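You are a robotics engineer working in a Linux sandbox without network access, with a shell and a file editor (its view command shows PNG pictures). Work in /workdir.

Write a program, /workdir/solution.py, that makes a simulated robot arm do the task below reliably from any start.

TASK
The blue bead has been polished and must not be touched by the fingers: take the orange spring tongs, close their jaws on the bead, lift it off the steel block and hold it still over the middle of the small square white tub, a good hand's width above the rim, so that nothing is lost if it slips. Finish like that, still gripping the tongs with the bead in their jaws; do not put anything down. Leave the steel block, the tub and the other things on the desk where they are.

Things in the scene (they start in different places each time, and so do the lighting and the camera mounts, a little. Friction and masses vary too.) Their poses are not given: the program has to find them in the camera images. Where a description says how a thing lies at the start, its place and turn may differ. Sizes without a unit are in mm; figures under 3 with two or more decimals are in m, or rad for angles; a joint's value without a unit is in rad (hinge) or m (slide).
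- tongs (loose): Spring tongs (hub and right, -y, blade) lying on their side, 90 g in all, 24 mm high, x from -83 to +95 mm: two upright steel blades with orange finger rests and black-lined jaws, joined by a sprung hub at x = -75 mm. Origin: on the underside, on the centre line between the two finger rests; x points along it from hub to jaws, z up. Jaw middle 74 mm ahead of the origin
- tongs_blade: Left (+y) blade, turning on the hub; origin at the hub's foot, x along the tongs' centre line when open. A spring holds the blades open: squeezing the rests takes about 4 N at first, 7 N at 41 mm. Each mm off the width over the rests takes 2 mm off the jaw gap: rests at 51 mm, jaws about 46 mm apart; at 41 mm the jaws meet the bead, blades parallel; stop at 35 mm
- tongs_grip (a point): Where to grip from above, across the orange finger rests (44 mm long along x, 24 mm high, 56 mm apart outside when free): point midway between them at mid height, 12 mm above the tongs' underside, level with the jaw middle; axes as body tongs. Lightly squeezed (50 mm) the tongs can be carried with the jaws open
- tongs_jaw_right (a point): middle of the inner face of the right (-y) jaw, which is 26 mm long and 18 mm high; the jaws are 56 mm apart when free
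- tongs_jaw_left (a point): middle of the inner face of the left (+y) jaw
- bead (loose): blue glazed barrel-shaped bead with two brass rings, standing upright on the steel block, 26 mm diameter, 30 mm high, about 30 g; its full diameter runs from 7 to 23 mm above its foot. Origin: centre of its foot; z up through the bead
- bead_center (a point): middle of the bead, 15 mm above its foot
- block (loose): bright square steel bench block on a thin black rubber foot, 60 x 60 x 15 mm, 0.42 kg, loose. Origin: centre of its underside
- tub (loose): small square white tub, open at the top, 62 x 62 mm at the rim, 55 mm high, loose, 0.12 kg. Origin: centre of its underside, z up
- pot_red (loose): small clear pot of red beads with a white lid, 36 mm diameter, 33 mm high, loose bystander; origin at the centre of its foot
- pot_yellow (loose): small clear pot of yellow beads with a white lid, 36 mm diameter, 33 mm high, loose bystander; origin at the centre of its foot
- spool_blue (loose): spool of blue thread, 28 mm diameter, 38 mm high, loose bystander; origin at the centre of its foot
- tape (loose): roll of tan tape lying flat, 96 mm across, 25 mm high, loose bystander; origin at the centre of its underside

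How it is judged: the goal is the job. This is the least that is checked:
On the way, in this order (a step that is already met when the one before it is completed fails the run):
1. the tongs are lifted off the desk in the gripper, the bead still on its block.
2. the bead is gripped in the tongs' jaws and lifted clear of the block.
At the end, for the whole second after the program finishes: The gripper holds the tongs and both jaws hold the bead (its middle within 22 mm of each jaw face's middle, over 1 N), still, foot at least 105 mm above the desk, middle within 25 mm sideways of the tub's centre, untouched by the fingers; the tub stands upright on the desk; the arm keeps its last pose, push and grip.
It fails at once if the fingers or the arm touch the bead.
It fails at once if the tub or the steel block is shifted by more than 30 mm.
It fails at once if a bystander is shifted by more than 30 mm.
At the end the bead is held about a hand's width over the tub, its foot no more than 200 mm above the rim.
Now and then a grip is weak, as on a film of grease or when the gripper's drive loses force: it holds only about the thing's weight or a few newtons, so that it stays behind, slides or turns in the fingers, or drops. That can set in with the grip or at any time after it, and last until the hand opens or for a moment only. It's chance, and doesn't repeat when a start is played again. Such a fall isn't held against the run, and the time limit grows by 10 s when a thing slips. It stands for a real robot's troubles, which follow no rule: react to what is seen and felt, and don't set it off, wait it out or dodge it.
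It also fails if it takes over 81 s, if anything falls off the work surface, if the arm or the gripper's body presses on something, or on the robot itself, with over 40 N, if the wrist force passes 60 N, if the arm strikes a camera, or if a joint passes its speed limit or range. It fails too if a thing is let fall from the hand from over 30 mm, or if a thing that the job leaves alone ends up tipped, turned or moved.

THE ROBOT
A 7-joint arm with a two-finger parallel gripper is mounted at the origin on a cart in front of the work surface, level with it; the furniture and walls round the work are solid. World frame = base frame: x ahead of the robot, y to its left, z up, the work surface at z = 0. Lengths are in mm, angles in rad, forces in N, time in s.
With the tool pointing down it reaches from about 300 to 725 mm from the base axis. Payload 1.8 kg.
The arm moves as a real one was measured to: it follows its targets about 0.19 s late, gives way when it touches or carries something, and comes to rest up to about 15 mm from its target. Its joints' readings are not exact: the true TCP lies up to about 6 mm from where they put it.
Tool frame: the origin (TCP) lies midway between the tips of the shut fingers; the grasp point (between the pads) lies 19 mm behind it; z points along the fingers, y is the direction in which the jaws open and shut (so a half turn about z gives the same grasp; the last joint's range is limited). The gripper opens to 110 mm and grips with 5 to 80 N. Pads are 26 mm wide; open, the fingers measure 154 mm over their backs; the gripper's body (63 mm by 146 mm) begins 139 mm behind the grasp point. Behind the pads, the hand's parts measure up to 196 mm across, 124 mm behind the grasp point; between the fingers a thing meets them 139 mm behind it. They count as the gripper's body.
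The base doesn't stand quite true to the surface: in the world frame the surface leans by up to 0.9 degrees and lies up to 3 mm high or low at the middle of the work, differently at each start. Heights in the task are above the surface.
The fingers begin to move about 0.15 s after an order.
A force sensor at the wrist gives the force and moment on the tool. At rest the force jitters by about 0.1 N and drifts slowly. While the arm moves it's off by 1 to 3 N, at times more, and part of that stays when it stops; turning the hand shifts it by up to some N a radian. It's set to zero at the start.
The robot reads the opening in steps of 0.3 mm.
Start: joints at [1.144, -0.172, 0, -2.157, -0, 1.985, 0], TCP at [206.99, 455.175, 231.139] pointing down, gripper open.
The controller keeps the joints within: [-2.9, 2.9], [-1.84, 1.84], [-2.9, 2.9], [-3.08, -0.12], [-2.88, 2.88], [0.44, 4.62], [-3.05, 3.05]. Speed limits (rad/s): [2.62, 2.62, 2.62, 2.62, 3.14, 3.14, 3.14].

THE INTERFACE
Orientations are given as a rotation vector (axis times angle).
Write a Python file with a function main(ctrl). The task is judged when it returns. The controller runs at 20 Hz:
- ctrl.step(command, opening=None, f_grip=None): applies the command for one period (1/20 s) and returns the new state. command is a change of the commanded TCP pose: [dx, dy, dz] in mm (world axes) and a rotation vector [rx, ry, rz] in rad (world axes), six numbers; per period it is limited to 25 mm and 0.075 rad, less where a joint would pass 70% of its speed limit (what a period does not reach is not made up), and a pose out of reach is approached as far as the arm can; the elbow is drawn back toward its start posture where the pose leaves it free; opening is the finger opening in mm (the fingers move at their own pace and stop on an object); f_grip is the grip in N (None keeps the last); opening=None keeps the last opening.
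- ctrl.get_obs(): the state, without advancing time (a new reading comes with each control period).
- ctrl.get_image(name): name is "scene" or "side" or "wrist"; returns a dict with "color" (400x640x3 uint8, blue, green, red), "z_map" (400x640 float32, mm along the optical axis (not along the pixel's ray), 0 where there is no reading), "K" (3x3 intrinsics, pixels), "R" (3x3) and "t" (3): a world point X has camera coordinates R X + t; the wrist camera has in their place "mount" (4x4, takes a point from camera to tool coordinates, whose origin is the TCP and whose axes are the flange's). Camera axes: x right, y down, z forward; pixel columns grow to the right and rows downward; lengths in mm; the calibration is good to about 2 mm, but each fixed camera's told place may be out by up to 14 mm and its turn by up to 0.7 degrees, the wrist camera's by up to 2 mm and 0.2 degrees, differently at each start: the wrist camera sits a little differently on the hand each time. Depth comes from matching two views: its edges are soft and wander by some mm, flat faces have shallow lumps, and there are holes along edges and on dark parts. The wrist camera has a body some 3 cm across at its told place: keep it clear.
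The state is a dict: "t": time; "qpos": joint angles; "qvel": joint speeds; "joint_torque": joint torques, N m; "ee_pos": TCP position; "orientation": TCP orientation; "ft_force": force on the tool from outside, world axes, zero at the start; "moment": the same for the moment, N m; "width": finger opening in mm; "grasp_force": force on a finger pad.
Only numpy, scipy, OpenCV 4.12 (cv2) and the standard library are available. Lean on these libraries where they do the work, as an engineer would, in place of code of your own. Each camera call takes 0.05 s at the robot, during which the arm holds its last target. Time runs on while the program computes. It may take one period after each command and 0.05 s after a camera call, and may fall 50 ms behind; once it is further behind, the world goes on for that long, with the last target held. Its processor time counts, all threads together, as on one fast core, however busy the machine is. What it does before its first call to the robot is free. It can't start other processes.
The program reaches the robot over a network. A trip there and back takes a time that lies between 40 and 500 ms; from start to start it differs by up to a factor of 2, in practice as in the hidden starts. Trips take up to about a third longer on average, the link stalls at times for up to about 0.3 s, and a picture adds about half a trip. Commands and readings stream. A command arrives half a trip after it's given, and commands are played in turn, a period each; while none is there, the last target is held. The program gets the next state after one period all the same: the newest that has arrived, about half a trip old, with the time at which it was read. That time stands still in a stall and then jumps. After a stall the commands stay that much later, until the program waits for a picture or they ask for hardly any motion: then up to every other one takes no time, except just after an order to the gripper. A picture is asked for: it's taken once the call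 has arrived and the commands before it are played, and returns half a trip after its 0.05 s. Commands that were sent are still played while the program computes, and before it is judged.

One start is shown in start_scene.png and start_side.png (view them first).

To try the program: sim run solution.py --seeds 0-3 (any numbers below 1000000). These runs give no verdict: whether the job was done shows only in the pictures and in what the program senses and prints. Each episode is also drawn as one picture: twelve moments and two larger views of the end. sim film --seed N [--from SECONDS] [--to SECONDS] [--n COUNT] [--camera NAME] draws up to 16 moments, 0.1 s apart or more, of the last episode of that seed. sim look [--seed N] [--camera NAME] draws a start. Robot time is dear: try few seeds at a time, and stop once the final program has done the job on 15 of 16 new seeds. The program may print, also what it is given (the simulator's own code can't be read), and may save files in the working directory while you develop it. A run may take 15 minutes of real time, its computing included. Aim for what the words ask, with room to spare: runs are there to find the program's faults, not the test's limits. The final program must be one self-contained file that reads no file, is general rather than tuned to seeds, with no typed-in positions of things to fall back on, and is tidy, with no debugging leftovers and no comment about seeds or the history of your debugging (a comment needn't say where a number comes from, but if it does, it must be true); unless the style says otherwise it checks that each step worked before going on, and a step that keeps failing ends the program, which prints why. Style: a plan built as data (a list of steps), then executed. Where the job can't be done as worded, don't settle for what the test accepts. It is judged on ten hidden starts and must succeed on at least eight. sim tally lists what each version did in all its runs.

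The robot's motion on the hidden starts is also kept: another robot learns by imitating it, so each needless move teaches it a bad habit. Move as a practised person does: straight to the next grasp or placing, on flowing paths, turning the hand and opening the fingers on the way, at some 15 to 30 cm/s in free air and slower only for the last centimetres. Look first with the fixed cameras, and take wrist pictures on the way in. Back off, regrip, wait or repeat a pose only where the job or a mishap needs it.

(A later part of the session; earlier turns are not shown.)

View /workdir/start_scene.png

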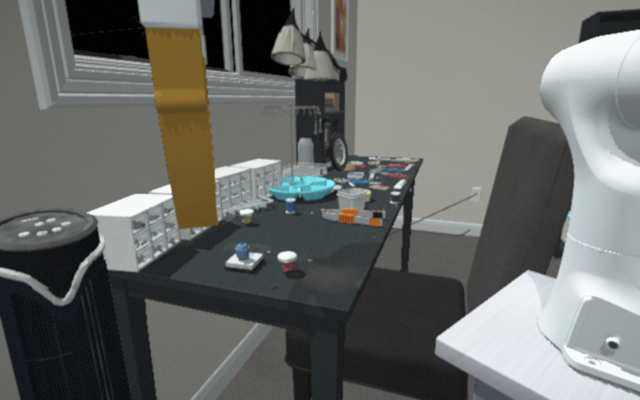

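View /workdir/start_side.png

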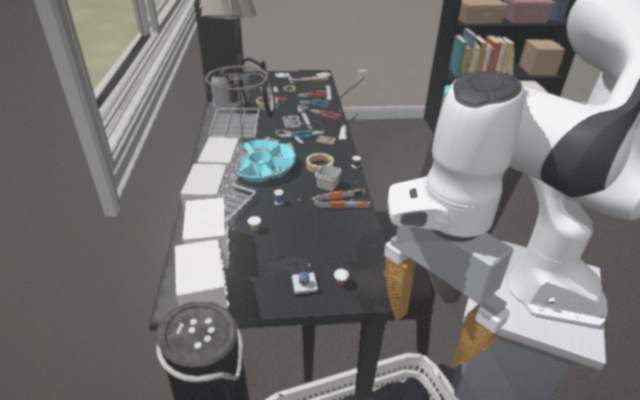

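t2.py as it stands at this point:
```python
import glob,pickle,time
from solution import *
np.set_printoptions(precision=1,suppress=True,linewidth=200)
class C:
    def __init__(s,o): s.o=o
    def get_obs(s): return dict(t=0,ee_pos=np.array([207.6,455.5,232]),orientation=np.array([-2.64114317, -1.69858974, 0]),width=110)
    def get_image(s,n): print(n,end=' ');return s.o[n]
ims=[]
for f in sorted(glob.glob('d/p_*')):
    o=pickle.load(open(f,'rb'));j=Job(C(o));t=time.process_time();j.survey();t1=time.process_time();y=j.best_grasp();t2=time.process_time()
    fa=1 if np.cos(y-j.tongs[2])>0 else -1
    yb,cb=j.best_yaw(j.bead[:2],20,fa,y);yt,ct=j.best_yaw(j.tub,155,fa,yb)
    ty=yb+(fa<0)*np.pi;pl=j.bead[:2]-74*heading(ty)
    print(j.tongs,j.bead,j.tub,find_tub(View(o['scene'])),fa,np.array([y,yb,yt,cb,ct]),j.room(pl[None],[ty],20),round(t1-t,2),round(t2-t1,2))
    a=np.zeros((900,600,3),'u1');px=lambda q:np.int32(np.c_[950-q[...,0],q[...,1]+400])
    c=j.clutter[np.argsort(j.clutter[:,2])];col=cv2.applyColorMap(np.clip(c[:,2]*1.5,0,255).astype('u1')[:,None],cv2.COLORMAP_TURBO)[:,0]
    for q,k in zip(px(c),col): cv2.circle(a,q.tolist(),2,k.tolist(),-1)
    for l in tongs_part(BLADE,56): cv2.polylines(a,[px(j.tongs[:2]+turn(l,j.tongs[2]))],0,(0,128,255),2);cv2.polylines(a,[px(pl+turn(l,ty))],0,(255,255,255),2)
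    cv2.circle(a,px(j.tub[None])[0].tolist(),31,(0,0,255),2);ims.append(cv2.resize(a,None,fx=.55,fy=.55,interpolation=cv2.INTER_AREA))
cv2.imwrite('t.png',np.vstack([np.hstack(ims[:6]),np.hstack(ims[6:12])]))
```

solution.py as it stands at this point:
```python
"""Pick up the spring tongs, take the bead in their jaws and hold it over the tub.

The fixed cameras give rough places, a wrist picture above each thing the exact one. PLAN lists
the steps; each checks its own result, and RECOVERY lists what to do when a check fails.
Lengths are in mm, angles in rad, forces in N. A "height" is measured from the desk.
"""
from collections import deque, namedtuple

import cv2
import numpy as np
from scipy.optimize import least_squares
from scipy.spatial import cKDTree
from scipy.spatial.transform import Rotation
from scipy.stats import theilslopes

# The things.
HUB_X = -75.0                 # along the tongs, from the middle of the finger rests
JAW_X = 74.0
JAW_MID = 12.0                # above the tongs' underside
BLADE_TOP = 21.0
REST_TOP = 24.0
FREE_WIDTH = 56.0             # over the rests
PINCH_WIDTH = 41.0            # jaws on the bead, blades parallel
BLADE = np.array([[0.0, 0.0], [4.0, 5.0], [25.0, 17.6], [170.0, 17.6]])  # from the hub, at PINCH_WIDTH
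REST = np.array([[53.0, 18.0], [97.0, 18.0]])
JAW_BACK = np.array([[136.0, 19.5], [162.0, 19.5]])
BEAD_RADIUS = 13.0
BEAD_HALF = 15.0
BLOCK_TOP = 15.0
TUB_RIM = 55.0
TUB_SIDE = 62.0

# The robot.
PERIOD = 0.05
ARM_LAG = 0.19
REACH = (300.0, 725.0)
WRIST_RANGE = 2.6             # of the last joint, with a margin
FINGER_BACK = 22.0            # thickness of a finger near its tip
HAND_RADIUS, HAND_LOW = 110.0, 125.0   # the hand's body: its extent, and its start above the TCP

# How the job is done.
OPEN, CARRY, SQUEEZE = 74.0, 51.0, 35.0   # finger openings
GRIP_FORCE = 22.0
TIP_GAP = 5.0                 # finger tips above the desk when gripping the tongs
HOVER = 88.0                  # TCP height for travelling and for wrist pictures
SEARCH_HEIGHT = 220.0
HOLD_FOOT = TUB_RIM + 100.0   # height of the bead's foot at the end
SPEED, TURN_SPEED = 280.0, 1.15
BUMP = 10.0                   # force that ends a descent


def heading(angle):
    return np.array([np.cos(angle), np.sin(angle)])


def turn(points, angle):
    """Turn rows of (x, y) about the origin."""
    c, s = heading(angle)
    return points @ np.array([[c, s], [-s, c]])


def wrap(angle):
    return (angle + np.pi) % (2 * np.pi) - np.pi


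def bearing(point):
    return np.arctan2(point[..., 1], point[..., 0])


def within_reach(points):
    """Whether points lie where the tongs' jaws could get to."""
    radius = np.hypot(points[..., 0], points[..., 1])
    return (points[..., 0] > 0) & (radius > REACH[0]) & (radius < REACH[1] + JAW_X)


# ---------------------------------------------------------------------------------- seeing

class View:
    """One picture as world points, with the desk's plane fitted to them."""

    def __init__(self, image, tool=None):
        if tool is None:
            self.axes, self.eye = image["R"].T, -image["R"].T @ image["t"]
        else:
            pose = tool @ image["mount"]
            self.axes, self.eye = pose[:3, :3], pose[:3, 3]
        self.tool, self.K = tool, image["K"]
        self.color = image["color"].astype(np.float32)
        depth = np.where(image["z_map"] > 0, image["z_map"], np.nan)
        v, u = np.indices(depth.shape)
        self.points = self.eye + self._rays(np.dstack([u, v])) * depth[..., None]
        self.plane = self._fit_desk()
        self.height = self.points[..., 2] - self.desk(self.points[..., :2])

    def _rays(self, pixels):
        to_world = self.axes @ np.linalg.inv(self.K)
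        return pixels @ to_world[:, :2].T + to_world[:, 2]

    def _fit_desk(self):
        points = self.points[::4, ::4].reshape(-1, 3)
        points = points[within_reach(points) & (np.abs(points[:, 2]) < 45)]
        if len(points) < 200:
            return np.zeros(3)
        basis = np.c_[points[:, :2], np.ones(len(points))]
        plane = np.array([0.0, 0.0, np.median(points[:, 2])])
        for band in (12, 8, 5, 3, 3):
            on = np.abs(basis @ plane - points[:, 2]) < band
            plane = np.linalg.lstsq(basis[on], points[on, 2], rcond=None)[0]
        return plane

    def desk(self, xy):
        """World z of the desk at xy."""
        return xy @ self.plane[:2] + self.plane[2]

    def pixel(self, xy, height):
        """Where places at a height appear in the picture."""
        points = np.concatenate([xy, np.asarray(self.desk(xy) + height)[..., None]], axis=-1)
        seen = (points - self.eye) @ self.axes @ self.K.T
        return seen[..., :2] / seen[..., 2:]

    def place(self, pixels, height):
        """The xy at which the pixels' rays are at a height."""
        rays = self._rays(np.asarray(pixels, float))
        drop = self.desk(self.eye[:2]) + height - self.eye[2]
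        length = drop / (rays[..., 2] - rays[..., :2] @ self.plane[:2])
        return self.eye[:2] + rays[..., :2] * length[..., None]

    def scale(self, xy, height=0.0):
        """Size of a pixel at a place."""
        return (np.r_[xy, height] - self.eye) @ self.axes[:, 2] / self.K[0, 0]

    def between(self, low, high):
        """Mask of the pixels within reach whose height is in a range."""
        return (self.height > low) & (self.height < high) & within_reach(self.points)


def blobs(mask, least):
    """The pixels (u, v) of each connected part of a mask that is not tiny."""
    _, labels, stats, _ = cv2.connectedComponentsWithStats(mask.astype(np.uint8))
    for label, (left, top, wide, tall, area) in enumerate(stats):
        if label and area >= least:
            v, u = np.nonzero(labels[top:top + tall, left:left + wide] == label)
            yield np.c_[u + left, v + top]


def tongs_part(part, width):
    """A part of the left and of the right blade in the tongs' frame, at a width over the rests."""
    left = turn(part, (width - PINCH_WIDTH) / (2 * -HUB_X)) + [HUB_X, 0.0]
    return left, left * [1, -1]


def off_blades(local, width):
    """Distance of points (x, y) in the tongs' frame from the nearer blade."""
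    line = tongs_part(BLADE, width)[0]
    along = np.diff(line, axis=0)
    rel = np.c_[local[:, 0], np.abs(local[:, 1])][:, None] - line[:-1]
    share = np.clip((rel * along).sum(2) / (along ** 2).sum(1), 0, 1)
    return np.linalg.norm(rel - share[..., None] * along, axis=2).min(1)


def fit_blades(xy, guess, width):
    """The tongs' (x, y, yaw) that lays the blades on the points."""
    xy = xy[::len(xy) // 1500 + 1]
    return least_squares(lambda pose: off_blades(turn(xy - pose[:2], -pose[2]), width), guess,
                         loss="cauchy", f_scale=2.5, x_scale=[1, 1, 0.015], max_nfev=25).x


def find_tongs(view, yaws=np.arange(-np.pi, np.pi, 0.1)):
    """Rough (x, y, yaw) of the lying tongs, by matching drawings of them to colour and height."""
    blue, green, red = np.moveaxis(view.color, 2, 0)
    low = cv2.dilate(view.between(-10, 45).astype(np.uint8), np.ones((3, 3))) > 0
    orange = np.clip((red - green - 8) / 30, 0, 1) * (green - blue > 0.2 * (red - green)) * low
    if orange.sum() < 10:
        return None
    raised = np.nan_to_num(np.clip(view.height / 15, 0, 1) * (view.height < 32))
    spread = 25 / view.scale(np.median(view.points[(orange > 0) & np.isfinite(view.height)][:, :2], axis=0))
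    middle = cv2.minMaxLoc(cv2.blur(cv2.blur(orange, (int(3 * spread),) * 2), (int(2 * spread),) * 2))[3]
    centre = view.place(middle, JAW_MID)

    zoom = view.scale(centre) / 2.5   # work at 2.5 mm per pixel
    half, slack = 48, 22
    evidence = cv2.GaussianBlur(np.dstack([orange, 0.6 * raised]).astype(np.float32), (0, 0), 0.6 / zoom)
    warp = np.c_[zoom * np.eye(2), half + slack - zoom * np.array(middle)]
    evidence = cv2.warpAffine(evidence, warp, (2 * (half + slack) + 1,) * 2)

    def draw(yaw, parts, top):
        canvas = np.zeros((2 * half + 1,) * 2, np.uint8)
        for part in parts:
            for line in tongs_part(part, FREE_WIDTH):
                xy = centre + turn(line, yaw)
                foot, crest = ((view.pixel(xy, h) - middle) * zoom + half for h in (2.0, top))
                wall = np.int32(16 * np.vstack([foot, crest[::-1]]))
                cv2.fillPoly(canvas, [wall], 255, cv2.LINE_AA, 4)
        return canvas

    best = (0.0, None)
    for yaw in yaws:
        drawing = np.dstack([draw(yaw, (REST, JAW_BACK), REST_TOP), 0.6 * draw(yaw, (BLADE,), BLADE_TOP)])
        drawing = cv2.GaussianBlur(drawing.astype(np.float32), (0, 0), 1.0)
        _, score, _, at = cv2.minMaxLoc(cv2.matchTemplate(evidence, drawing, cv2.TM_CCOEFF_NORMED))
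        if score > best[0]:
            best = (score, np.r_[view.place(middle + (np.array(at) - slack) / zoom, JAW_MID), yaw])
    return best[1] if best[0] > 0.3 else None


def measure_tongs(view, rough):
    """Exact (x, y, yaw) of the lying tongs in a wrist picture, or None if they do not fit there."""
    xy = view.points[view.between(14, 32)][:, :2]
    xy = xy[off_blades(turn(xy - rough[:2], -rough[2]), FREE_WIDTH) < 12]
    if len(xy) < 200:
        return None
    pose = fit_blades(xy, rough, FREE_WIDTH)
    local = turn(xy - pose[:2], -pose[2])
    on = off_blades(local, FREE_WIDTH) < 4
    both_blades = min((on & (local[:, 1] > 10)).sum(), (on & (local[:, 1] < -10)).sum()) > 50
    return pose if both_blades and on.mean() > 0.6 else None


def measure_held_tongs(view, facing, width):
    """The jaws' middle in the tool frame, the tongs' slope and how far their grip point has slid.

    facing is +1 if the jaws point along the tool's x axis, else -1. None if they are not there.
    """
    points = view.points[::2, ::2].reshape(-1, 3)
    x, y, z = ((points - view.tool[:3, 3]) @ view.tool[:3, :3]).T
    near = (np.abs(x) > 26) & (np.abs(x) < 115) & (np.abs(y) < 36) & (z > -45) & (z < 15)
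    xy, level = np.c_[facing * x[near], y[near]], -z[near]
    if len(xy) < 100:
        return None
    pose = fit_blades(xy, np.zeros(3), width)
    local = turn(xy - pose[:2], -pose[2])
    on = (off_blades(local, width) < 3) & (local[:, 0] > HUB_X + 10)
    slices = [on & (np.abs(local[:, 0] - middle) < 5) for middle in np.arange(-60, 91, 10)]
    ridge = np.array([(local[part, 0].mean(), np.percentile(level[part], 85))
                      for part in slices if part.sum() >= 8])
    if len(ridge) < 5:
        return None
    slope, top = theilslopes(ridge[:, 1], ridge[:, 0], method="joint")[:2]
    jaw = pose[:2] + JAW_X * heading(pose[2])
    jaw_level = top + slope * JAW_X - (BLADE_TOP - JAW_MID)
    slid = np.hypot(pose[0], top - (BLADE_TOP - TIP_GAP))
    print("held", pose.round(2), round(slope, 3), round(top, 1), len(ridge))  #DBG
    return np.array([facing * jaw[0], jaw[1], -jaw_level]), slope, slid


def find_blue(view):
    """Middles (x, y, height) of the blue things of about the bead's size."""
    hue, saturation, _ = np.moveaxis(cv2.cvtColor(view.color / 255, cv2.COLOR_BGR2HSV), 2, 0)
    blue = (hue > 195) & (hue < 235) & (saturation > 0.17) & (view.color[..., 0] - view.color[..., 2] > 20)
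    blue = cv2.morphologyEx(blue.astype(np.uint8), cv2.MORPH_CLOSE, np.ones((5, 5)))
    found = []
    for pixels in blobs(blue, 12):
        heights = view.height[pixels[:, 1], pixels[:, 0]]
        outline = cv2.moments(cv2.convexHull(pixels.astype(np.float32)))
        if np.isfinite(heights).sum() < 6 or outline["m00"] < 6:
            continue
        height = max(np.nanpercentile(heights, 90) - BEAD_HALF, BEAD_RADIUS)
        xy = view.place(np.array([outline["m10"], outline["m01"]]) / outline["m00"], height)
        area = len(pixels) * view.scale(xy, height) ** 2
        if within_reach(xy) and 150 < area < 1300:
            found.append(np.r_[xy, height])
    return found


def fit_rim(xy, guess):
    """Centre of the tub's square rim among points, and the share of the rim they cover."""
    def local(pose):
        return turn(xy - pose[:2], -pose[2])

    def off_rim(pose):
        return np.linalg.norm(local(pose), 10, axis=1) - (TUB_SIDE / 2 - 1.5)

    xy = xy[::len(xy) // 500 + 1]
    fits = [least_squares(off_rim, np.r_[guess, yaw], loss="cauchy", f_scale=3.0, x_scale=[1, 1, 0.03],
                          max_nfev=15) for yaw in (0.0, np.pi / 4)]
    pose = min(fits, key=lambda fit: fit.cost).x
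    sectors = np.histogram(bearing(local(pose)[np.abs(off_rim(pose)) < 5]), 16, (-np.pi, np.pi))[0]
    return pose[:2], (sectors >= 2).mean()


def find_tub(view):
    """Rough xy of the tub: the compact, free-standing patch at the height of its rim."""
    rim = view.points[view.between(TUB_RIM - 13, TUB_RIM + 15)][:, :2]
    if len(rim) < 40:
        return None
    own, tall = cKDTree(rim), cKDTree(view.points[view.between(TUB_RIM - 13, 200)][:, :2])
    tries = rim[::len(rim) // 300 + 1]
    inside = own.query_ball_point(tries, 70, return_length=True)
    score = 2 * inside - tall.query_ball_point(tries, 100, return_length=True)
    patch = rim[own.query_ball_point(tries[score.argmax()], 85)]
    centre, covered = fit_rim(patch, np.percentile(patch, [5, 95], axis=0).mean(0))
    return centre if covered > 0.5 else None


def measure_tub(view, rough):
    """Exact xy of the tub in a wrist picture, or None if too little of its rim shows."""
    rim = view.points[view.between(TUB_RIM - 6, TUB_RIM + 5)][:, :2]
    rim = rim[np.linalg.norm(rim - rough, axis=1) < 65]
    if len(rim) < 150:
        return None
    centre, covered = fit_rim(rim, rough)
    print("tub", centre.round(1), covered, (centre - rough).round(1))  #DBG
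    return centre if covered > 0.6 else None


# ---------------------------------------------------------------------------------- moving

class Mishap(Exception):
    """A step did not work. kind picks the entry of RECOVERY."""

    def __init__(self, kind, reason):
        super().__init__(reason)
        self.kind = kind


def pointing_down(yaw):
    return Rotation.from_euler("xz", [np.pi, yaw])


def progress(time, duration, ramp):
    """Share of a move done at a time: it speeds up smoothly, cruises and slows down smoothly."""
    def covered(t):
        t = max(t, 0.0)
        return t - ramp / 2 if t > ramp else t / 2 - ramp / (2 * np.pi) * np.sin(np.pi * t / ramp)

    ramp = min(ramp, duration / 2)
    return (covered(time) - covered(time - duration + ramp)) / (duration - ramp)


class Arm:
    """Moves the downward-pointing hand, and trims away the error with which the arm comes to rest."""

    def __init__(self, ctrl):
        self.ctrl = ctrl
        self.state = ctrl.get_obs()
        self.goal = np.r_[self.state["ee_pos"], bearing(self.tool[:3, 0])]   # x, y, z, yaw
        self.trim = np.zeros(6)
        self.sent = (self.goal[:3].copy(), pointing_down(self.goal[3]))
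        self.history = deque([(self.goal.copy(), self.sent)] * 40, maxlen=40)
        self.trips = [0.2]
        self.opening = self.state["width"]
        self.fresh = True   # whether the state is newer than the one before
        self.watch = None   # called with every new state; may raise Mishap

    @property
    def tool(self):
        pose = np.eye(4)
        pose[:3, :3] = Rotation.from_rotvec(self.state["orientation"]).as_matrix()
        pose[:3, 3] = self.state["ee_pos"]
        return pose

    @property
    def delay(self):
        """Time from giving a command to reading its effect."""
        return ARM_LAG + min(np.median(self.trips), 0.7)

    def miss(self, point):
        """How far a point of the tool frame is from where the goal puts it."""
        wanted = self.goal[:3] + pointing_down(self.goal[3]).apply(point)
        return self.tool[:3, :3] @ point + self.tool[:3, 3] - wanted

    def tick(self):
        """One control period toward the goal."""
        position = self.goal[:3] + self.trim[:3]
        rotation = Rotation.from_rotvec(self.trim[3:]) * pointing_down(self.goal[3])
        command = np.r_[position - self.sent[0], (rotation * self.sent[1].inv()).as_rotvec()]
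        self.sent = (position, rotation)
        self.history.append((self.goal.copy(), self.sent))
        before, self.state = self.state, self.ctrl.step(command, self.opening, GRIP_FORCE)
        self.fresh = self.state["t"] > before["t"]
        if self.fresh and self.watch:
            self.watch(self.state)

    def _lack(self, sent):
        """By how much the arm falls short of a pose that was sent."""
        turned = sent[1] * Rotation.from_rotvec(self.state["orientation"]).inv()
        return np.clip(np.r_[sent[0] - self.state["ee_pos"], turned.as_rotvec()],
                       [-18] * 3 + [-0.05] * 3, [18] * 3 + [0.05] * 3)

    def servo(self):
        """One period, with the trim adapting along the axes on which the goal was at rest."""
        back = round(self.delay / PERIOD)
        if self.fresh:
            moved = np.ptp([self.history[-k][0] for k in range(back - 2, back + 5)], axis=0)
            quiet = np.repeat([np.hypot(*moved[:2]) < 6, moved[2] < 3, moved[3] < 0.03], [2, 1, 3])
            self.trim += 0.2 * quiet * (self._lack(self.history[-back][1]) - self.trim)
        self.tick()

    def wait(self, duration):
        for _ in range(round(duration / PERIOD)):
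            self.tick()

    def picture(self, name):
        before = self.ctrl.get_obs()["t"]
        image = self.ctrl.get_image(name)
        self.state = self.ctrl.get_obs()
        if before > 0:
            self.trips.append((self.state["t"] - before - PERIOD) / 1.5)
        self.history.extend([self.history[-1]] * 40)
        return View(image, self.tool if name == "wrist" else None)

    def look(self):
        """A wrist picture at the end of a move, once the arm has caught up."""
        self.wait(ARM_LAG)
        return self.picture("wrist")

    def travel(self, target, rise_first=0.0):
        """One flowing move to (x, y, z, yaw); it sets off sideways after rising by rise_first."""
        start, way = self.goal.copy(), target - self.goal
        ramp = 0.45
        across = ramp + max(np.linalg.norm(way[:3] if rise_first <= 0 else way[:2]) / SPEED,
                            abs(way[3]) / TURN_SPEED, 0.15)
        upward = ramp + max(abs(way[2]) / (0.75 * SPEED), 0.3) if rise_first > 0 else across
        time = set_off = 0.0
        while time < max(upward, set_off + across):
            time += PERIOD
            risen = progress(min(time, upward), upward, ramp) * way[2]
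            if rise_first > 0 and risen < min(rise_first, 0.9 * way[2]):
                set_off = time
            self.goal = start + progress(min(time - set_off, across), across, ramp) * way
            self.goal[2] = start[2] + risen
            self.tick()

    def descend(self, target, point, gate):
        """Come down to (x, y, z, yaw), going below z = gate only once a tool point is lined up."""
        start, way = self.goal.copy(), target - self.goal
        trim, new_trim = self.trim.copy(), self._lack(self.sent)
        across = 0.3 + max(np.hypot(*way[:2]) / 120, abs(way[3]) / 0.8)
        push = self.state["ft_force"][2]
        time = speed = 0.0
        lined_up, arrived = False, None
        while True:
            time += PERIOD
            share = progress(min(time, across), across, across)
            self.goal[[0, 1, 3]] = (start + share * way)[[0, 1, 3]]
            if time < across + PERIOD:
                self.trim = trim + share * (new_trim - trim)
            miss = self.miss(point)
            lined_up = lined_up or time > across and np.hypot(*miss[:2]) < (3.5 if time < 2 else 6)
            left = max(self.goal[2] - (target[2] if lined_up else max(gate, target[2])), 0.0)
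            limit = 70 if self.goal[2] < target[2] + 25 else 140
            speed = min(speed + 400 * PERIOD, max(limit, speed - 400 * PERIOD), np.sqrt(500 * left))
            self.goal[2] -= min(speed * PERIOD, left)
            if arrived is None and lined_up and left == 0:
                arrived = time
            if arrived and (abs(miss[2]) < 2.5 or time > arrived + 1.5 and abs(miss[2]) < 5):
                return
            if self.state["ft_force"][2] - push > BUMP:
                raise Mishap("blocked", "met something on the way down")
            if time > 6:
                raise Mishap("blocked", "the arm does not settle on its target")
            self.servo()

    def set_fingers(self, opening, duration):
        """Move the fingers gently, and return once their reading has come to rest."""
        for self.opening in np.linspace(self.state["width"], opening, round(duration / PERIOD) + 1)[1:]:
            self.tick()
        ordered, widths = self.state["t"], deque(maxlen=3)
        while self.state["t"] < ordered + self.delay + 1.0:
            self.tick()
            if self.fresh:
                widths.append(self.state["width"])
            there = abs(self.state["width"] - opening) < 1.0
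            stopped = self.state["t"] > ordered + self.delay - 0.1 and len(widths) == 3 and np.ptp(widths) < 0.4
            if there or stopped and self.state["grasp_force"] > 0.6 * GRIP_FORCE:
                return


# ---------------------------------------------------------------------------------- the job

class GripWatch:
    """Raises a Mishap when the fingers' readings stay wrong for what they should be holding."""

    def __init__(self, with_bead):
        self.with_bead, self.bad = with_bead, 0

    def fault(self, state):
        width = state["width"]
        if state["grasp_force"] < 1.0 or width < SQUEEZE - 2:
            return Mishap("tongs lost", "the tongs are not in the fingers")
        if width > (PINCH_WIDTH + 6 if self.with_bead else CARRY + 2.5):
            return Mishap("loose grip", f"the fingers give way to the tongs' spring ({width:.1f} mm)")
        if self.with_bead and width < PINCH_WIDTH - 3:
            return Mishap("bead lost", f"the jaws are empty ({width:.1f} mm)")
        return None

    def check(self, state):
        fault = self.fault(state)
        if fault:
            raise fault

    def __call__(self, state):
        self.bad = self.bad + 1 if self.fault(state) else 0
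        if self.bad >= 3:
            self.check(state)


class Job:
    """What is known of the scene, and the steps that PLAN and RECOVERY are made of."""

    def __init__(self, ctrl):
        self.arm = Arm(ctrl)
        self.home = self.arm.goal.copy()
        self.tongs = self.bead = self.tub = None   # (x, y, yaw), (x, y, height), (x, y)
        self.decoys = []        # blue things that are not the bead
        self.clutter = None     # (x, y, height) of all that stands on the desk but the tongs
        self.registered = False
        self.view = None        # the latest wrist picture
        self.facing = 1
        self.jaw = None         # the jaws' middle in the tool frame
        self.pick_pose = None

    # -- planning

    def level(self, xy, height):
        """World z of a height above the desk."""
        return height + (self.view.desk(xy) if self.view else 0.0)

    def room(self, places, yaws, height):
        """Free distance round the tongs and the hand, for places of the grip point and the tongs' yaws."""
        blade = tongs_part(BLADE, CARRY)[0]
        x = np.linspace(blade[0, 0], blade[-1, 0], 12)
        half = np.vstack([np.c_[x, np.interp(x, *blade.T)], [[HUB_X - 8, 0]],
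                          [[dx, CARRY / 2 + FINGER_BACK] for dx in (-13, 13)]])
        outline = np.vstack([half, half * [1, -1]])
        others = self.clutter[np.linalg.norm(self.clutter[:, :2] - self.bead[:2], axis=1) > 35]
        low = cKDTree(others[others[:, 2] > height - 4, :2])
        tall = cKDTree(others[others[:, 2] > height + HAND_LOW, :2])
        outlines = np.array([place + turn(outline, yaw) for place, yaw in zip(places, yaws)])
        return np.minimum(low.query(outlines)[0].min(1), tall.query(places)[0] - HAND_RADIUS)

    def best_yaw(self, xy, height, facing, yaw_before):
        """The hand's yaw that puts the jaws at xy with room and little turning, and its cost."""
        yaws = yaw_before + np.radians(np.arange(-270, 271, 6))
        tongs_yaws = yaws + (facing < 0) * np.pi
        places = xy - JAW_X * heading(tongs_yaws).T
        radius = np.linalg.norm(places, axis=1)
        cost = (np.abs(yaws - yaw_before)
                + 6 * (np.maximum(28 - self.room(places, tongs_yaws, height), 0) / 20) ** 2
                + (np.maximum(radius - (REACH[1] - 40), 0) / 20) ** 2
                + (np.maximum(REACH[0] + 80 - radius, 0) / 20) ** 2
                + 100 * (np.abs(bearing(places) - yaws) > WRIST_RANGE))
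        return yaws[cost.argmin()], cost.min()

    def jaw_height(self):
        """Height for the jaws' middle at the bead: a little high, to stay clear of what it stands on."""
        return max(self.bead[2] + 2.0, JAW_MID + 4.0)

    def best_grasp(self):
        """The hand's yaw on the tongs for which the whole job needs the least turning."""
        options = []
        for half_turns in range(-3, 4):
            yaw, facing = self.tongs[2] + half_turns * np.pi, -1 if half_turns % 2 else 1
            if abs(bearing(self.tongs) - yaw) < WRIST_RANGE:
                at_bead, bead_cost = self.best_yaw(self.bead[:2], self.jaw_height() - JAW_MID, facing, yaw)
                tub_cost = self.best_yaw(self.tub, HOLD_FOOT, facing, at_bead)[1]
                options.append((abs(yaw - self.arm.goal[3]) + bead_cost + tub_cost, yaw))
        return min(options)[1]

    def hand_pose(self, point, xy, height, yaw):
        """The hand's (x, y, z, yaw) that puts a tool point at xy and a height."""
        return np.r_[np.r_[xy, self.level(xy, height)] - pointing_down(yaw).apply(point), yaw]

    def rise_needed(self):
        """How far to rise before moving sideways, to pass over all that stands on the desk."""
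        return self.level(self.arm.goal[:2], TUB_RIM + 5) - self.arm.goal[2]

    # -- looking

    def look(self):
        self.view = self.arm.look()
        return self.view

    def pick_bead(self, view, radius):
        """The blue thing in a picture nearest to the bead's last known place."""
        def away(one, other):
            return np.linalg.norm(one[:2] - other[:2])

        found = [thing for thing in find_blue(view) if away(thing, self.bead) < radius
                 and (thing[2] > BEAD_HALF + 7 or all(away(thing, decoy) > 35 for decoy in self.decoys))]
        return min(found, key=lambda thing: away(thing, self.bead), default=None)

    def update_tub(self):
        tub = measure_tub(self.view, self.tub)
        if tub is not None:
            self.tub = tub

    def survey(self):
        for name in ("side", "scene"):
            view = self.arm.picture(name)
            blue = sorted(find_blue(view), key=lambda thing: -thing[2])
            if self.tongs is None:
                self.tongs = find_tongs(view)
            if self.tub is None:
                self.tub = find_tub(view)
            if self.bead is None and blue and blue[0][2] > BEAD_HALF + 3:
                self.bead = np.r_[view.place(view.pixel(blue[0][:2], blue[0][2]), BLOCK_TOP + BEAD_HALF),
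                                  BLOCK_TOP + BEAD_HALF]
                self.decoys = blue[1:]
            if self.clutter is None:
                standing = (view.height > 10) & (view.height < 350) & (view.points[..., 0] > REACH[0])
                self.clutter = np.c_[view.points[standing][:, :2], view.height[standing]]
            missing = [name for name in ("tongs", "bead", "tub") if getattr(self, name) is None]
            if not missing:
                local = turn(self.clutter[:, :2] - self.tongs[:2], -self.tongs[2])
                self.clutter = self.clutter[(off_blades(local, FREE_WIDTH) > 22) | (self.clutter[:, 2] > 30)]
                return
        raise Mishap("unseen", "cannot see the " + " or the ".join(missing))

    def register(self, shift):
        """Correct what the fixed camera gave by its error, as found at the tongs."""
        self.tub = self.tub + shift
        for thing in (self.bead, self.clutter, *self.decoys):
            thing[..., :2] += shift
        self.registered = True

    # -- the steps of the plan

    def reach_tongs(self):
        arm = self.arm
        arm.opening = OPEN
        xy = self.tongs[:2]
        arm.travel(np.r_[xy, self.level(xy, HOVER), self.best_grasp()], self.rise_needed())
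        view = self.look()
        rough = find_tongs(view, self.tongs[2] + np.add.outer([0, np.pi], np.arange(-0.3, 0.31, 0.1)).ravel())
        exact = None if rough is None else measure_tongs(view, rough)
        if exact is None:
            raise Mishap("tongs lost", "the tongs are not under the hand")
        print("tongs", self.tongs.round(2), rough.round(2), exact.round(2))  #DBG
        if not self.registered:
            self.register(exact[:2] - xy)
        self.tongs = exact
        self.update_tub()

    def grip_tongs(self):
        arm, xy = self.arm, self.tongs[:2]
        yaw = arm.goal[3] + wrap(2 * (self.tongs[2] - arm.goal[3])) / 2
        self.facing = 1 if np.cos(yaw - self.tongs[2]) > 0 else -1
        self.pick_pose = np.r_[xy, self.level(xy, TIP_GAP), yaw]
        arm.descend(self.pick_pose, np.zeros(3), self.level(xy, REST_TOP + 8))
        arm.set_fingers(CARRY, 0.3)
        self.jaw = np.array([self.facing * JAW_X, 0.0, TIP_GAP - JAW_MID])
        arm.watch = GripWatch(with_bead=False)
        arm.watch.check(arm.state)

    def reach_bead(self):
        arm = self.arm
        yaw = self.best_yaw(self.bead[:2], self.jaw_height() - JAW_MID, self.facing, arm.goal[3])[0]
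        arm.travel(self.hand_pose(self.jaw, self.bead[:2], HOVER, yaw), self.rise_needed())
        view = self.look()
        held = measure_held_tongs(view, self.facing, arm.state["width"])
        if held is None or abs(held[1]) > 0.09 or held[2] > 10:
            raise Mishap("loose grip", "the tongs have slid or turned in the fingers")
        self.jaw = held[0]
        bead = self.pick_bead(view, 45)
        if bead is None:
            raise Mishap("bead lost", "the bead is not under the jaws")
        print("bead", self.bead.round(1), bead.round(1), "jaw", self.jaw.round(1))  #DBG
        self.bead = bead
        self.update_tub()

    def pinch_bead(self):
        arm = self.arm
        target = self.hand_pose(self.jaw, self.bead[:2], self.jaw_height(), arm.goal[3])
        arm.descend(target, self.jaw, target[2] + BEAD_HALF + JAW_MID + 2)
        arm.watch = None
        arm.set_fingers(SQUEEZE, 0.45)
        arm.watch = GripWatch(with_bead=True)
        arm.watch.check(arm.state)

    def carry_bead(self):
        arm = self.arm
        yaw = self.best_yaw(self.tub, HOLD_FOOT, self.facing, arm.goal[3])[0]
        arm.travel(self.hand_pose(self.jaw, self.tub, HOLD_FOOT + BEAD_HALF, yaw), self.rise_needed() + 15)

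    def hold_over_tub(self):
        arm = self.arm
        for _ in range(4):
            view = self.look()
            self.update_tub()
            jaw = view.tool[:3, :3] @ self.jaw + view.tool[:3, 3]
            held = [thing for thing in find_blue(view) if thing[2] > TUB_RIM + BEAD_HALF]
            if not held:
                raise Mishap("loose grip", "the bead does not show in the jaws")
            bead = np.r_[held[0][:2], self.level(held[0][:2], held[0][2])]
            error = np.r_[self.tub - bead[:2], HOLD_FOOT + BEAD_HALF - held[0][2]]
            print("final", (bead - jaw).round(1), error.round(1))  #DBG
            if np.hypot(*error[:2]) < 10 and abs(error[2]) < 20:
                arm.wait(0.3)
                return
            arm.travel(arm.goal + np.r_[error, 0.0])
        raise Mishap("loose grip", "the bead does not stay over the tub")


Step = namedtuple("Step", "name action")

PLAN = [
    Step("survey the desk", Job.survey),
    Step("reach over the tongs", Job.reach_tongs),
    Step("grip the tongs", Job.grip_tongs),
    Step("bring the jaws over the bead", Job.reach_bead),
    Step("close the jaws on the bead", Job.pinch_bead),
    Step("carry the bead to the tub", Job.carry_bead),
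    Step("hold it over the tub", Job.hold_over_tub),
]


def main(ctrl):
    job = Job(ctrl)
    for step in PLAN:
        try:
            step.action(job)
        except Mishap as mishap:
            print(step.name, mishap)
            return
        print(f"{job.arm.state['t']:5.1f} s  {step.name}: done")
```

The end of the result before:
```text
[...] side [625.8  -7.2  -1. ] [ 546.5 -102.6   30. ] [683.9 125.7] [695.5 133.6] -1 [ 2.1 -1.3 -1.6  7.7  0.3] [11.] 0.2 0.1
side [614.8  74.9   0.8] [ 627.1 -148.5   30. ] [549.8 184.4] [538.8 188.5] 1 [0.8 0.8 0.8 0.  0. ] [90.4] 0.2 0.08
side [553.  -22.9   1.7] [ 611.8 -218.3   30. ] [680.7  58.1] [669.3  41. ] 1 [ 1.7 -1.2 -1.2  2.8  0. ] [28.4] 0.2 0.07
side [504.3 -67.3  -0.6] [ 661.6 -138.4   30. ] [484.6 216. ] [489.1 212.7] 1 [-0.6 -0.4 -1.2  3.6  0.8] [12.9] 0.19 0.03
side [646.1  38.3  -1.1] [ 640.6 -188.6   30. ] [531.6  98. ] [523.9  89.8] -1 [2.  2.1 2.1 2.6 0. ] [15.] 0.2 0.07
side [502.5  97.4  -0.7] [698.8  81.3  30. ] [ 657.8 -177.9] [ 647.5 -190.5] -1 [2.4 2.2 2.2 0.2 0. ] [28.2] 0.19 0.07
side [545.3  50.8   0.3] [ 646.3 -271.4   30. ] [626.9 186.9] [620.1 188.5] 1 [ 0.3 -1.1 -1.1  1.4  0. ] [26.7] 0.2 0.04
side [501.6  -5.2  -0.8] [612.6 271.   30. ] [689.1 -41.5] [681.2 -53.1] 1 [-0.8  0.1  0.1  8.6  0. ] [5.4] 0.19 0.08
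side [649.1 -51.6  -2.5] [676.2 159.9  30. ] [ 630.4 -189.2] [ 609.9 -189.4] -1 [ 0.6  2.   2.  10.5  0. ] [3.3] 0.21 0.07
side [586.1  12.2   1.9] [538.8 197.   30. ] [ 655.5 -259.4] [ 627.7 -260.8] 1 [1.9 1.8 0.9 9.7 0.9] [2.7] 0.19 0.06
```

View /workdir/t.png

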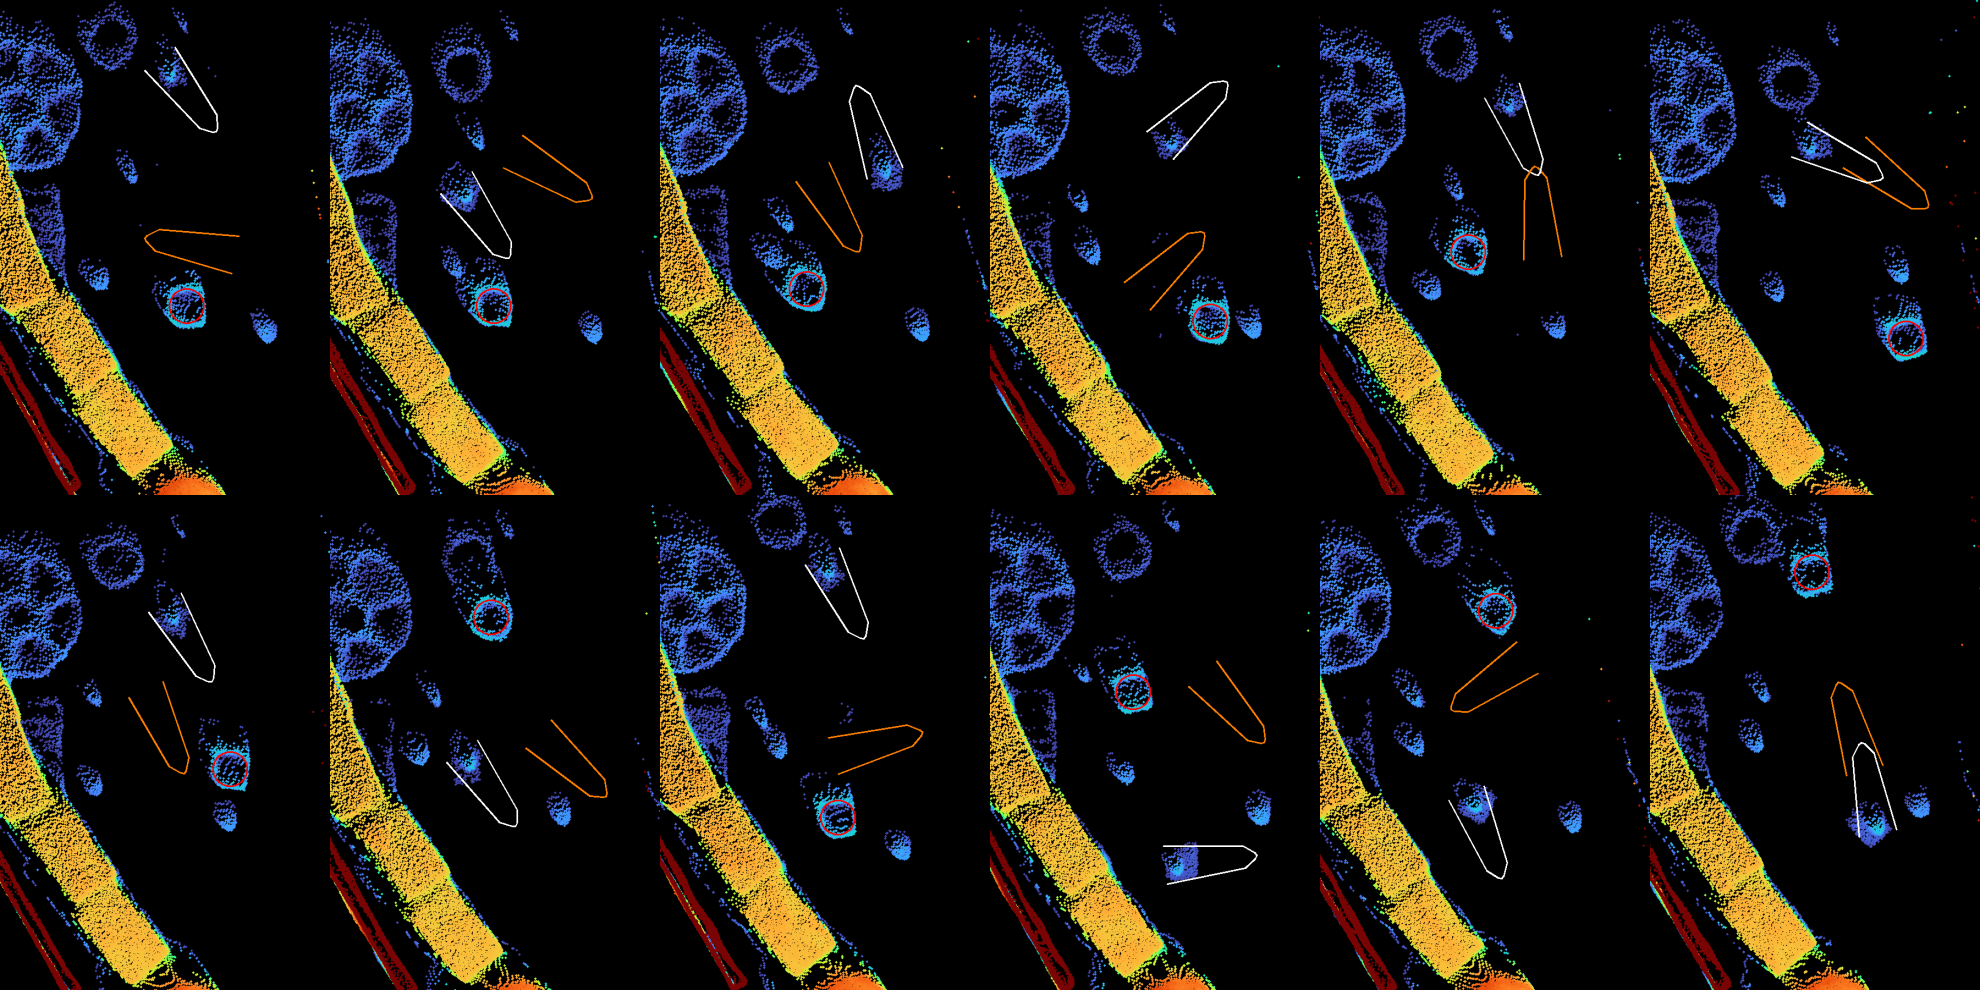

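```bash
cd /workdir; python3 - <<'E'
s=open('solution.py').read()
s=s.replace('''        others = self.clutter[np.linalg.norm(self.clutter[:, :2] - self.bead[:2], axis=1) > 35]
''','''        from_bead = np.linalg.norm(self.clutter[:, :2] - self.bead[:2], axis=1)
        its_block = (from_bead < 62) & (self.clutter[:, 2] < self.bead[2] - 4) & (self.bead[2] > ON_BLOCK)
        others = self.clutter[(from_bead > 35) & ~its_block]
''')
s=s.replace("TUB_RIM = 55.0\n","ON_BLOCK = 22.0               # a bead whose middle is higher than this is on the block\nTUB_RIM = 55.0\n")
s=s.replace("thing[2] > BEAD_HALF + 7","thing[2] > ON_BLOCK")
s=s.replace('''                standing = (view.height > 10) & (view.height < 350) & (view.points[..., 0] > REACH[0])
                self.clutter = np.c_[view.points[standing][:, :2], view.height[standing]]
''','''                self.clutter = find_clutter(view)
''')
s=s.replace('''

# ---------------------------------------------------------------------------------- moving''','''

def find_clutter(view):
    """(x, y, height) of the points that stand out of the desk, without the stray ones."""
    standing = (view.height > 10) & (view.height < 350) & (view.points[..., 0] > REACH[0])
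    standing &= np.linalg.norm(view.points[..., :2], axis=2) < REACH[1] + 2 * HAND_RADIUS
    points = np.c_[view.points[standing][:, :2], view.height[standing]]
    return points[cKDTree(points).query(points, 4)[0][:, -1] < 9]


# ---------------------------------------------------------------------------------- moving''')
open('solution.py','w').write(s)
E
python3 t2.py; cat solution.py wrap.txt > dev.py; sim run dev.py --seeds 0-1
```

```text
side [612.7  46.7   3. ] [ 647.6 -278.3   30. ] [610.5 156.2] [615.9 168. ] -1 [-0.2  1.5  1.5  1.7  0. ] [36.8] 0.22 0.01
side [537.9 -76.7  -0.5] [709.5 -52.5  30. ] [652.9 156.3] [650.9 141.2] 1 [-0.5 -0.5 -0.5  0.   0. ] [53.6] 0.22 0.01
side [625.8  -7.2  -1. ] [ 546.5 -102.6   30. ] [683.9 125.7] [695.5 133.6] -1 [2.1 2.1 2.1 0.  0. ] [130.1] 0.21 0.03
side [614.8  74.9   0.8] [ 627.1 -148.5   30. ] [549.8 184.4] [538.8 188.5] 1 [0.8 0.8 0.8 0.  0. ] [90.8] 0.2 0.03
side [553.  -22.9   1.7] [ 611.8 -218.3   30. ] [680.7  58.1] [669.3  41. ] 1 [1.7 0.7 0.7 0.9 0. ] [31.9] 0.2 0.02
side [504.3 -67.3  -0.6] [ 661.6 -138.4   30. ] [484.6 216. ] [489.1 212.7] 1 [-0.6 -0.6 -0.6  0.   0. ] [35.6] 0.2 0.01
side [646.1  38.3  -1.1] [ 640.6 -188.6   30. ] [531.6  98. ] [523.9  89.8] -1 [2. 2. 2. 0. 0.] [56.9] 0.22 0.02
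side [502.5  97.4  -0.7] [698.8  81.3  30. ] [ 657.8 -177.9] [ 647.5 -190.5] -1 [2.4 2.4 2.3 0.  0.1] [35.5] 0.22 0.02
side [545.3  50.8   0.3] [ 646.3 -271.4   30. ] [626.9 186.9] [620.1 188.5] 1 [ 0.3 -0.2 -0.2  0.4  0. ] [32.2] 0.21 0.01
side [501.6  -5.2  -0.8] [612.6 271.   30. ] [689.1 -41.5] [681.2 -53.1] -1 [2.3 2.3 2.3 0.  0. ] [47.4] 0.22 0.03
side [649.1 -51.6  -2.5] [676.2 159.9  30. ] [ 630.4 -189.2] [ 609.9 -189.4] -1 [0.6 2.  2.  1.4 0. ] [64.5] 0.2 0.02
side [586.1  12.2   1.9] [538.8 197.   30. ] [ 655.5 -259.4] [ 627.7 -260.8] 1 [1.9 1.9 0.9 0.  1. ] [40.] 0.22 0.02
seed 0: ran (15.78 s, 0.25 s of it while the program computed)
  peaks (forces smoothed over 0.04 s; joint_speed as a share of its limit): {'wrist_N': 2.55, 'joint_speed': 0.29}
  printed:
      0.3 s  survey the desk: done
    tongs [537.9  -76.66  -0.54] [ 5.4163e+02 -8.0610e+01 -5.4000e-01] [ 5.4349e+02 -8.1620e+01 -5.0000e-01]
      3.8 s  reach over the tongs: done
      6.2 s  grip the tongs: done
    held [-1.43  2.25 -0.02] 0.026 15.4 11
    bead [715.4 -57.6  30. ] [713.3 -55.1  31.2] jaw [72.6  0.6 -8.3]
    tub [660.2 148.3] 0.5625 [ 0.8 -4.4]
      8.1 s  bring the jaws over the bead: done
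     10.6 s  close the jaws on the bead: done
     12.2 s  carry the bead to the tub: done
    tub [661.6 143.8] 0.875 [ 2.1 -8.8]
    final [-3.4  2.1 -4.6] [ -7.3 -16.2   9.1]
    tub [659.2 149.3] 0.875 [-2.3  5.4]
    final [-3.2  2.2 -4.6] [-4.4  8.1 -2. ]
     14.3 s  hold it over the tub: done
    d/r_540253_18258.pkl
seed 1: ran (16.32 s, 0.26 s of it while the program computed)
  peaks (forces smoothed over 0.04 s; joint_speed as a share of its limit): {'wrist_N': 2.65, 'joint_speed': 0.45}
  printed:
      0.2 s  survey the desk: done
    tongs [612.77  46.53   2.96] [620.91  60.84   2.96] [621.82  60.29   2.98]
    tub [617.6 171.6] 0.75 [-2.3  0.4]
      3.5 s  reach over the tongs: done
      6.5 s  grip the tongs: done
    held [ 1.22  0.07 -0.01] 0.015 15.9 10
    bead [ 656.5 -264.6   30. ] [ 652.5 -263.3   31. ] jaw [-75.2  -0.6  -8. ]
      9.4 s  bring the jaws over the bead: done
     11.5 s  close the jaws on the bead: done
     14.0 s  carry the bead to the tub: done
    tub [620.  158.8] 0.75 [  2.4 -12.8]
    final [-0.1 -0.9 -4.7] [-4.1 -7.3 12.1]
     14.8 s  hold it over the tub: done
    d/r_536972_18258.pkl
seed 0 drawn, picture: /workdir/pics/film_15_0.png
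seed 1 drawn, picture: /workdir/pics/film_15_1.png
2 run
```

View /workdir/pics/film_15_0.png

```bash
cd /workdir; cat > show.py <<'E'
import pickle,sys,cv2,numpy as np
from solution import *
np.set_printoptions(precision=1,suppress=True,linewidth=220)
rows=[]
for f in sys.argv[2:]:
    log,pics=pickle.load(open(f,'rb'));ks={p[3] for p in pics}
    if int(sys.argv[1]):
      for k,(d,o,_,s,g,tr) in enumerate(log):
        if k in ks: print('--pic')
        if k%int(sys.argv[1])==0: print(k,'%.2f'%s['t'],g[:3],'e',s['ee_pos']-g[:3],np.degrees((Rotation.from_rotvec(s['orientation'])*pointing_down(g[3]).inv()).as_rotvec()),'tr',tr[:3],'F',s['ft_force'],'w %.0f %.1f %.1f'%(o,s['width'],s['grasp_force']))
    r=[p[1]['color'] for p in pics if p[0]=='wrist']
    rows+=r+[r[0]*0]*(-len(r)%3)
cv2.imwrite('w.png',np.vstack([np.hstack(rows[k:k+3]) for k in range(0,len(rows),3)]))
E
python3 show.py 2 d/r_540253_18258.pkl d/r_536972_18258.pkl
```

View /workdir/w.png

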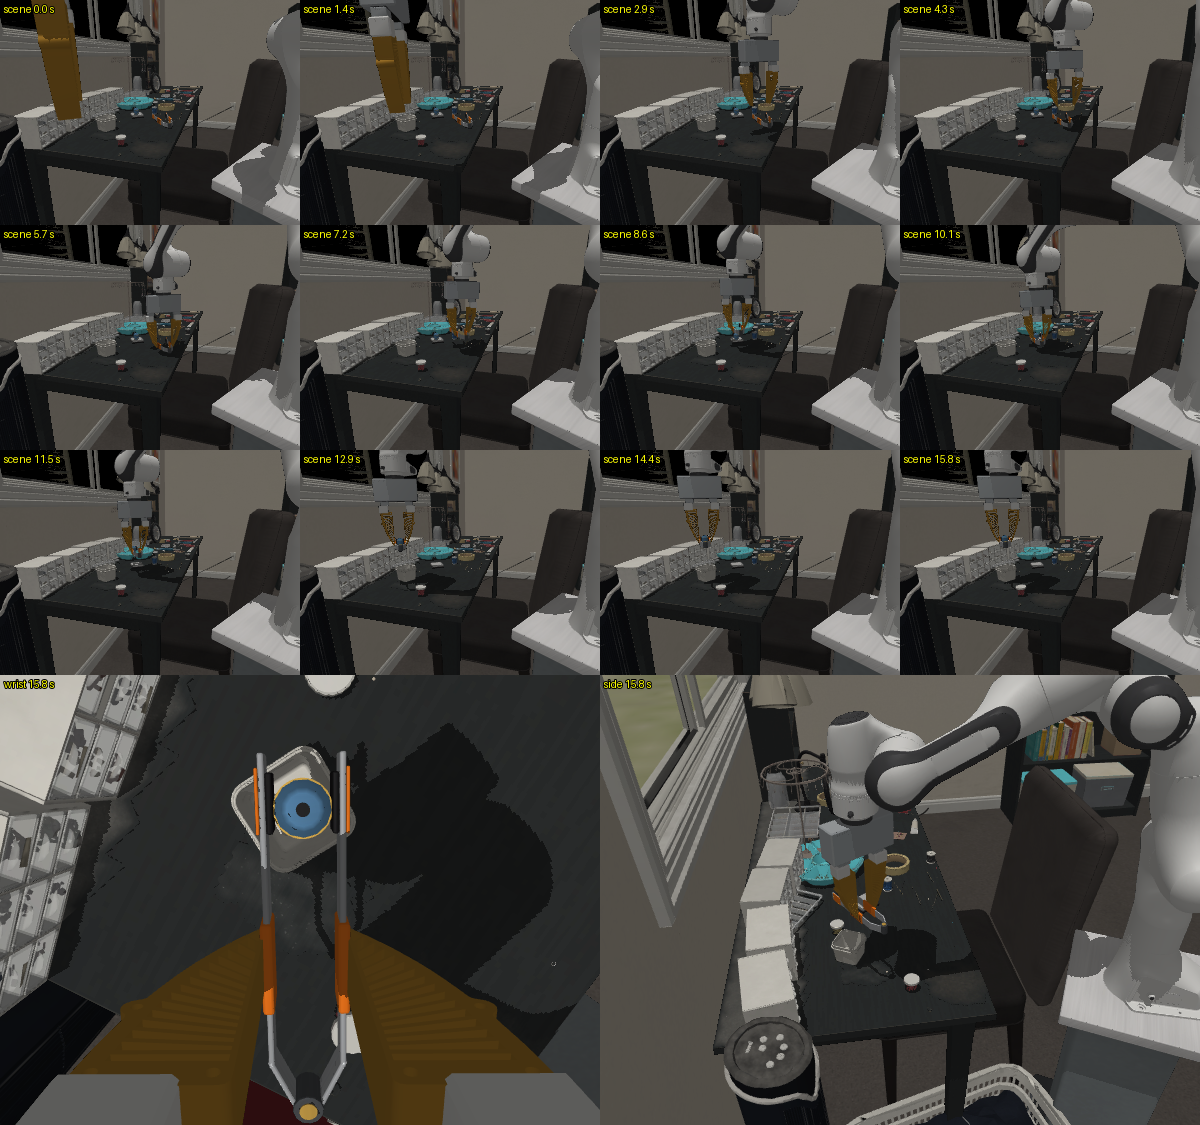

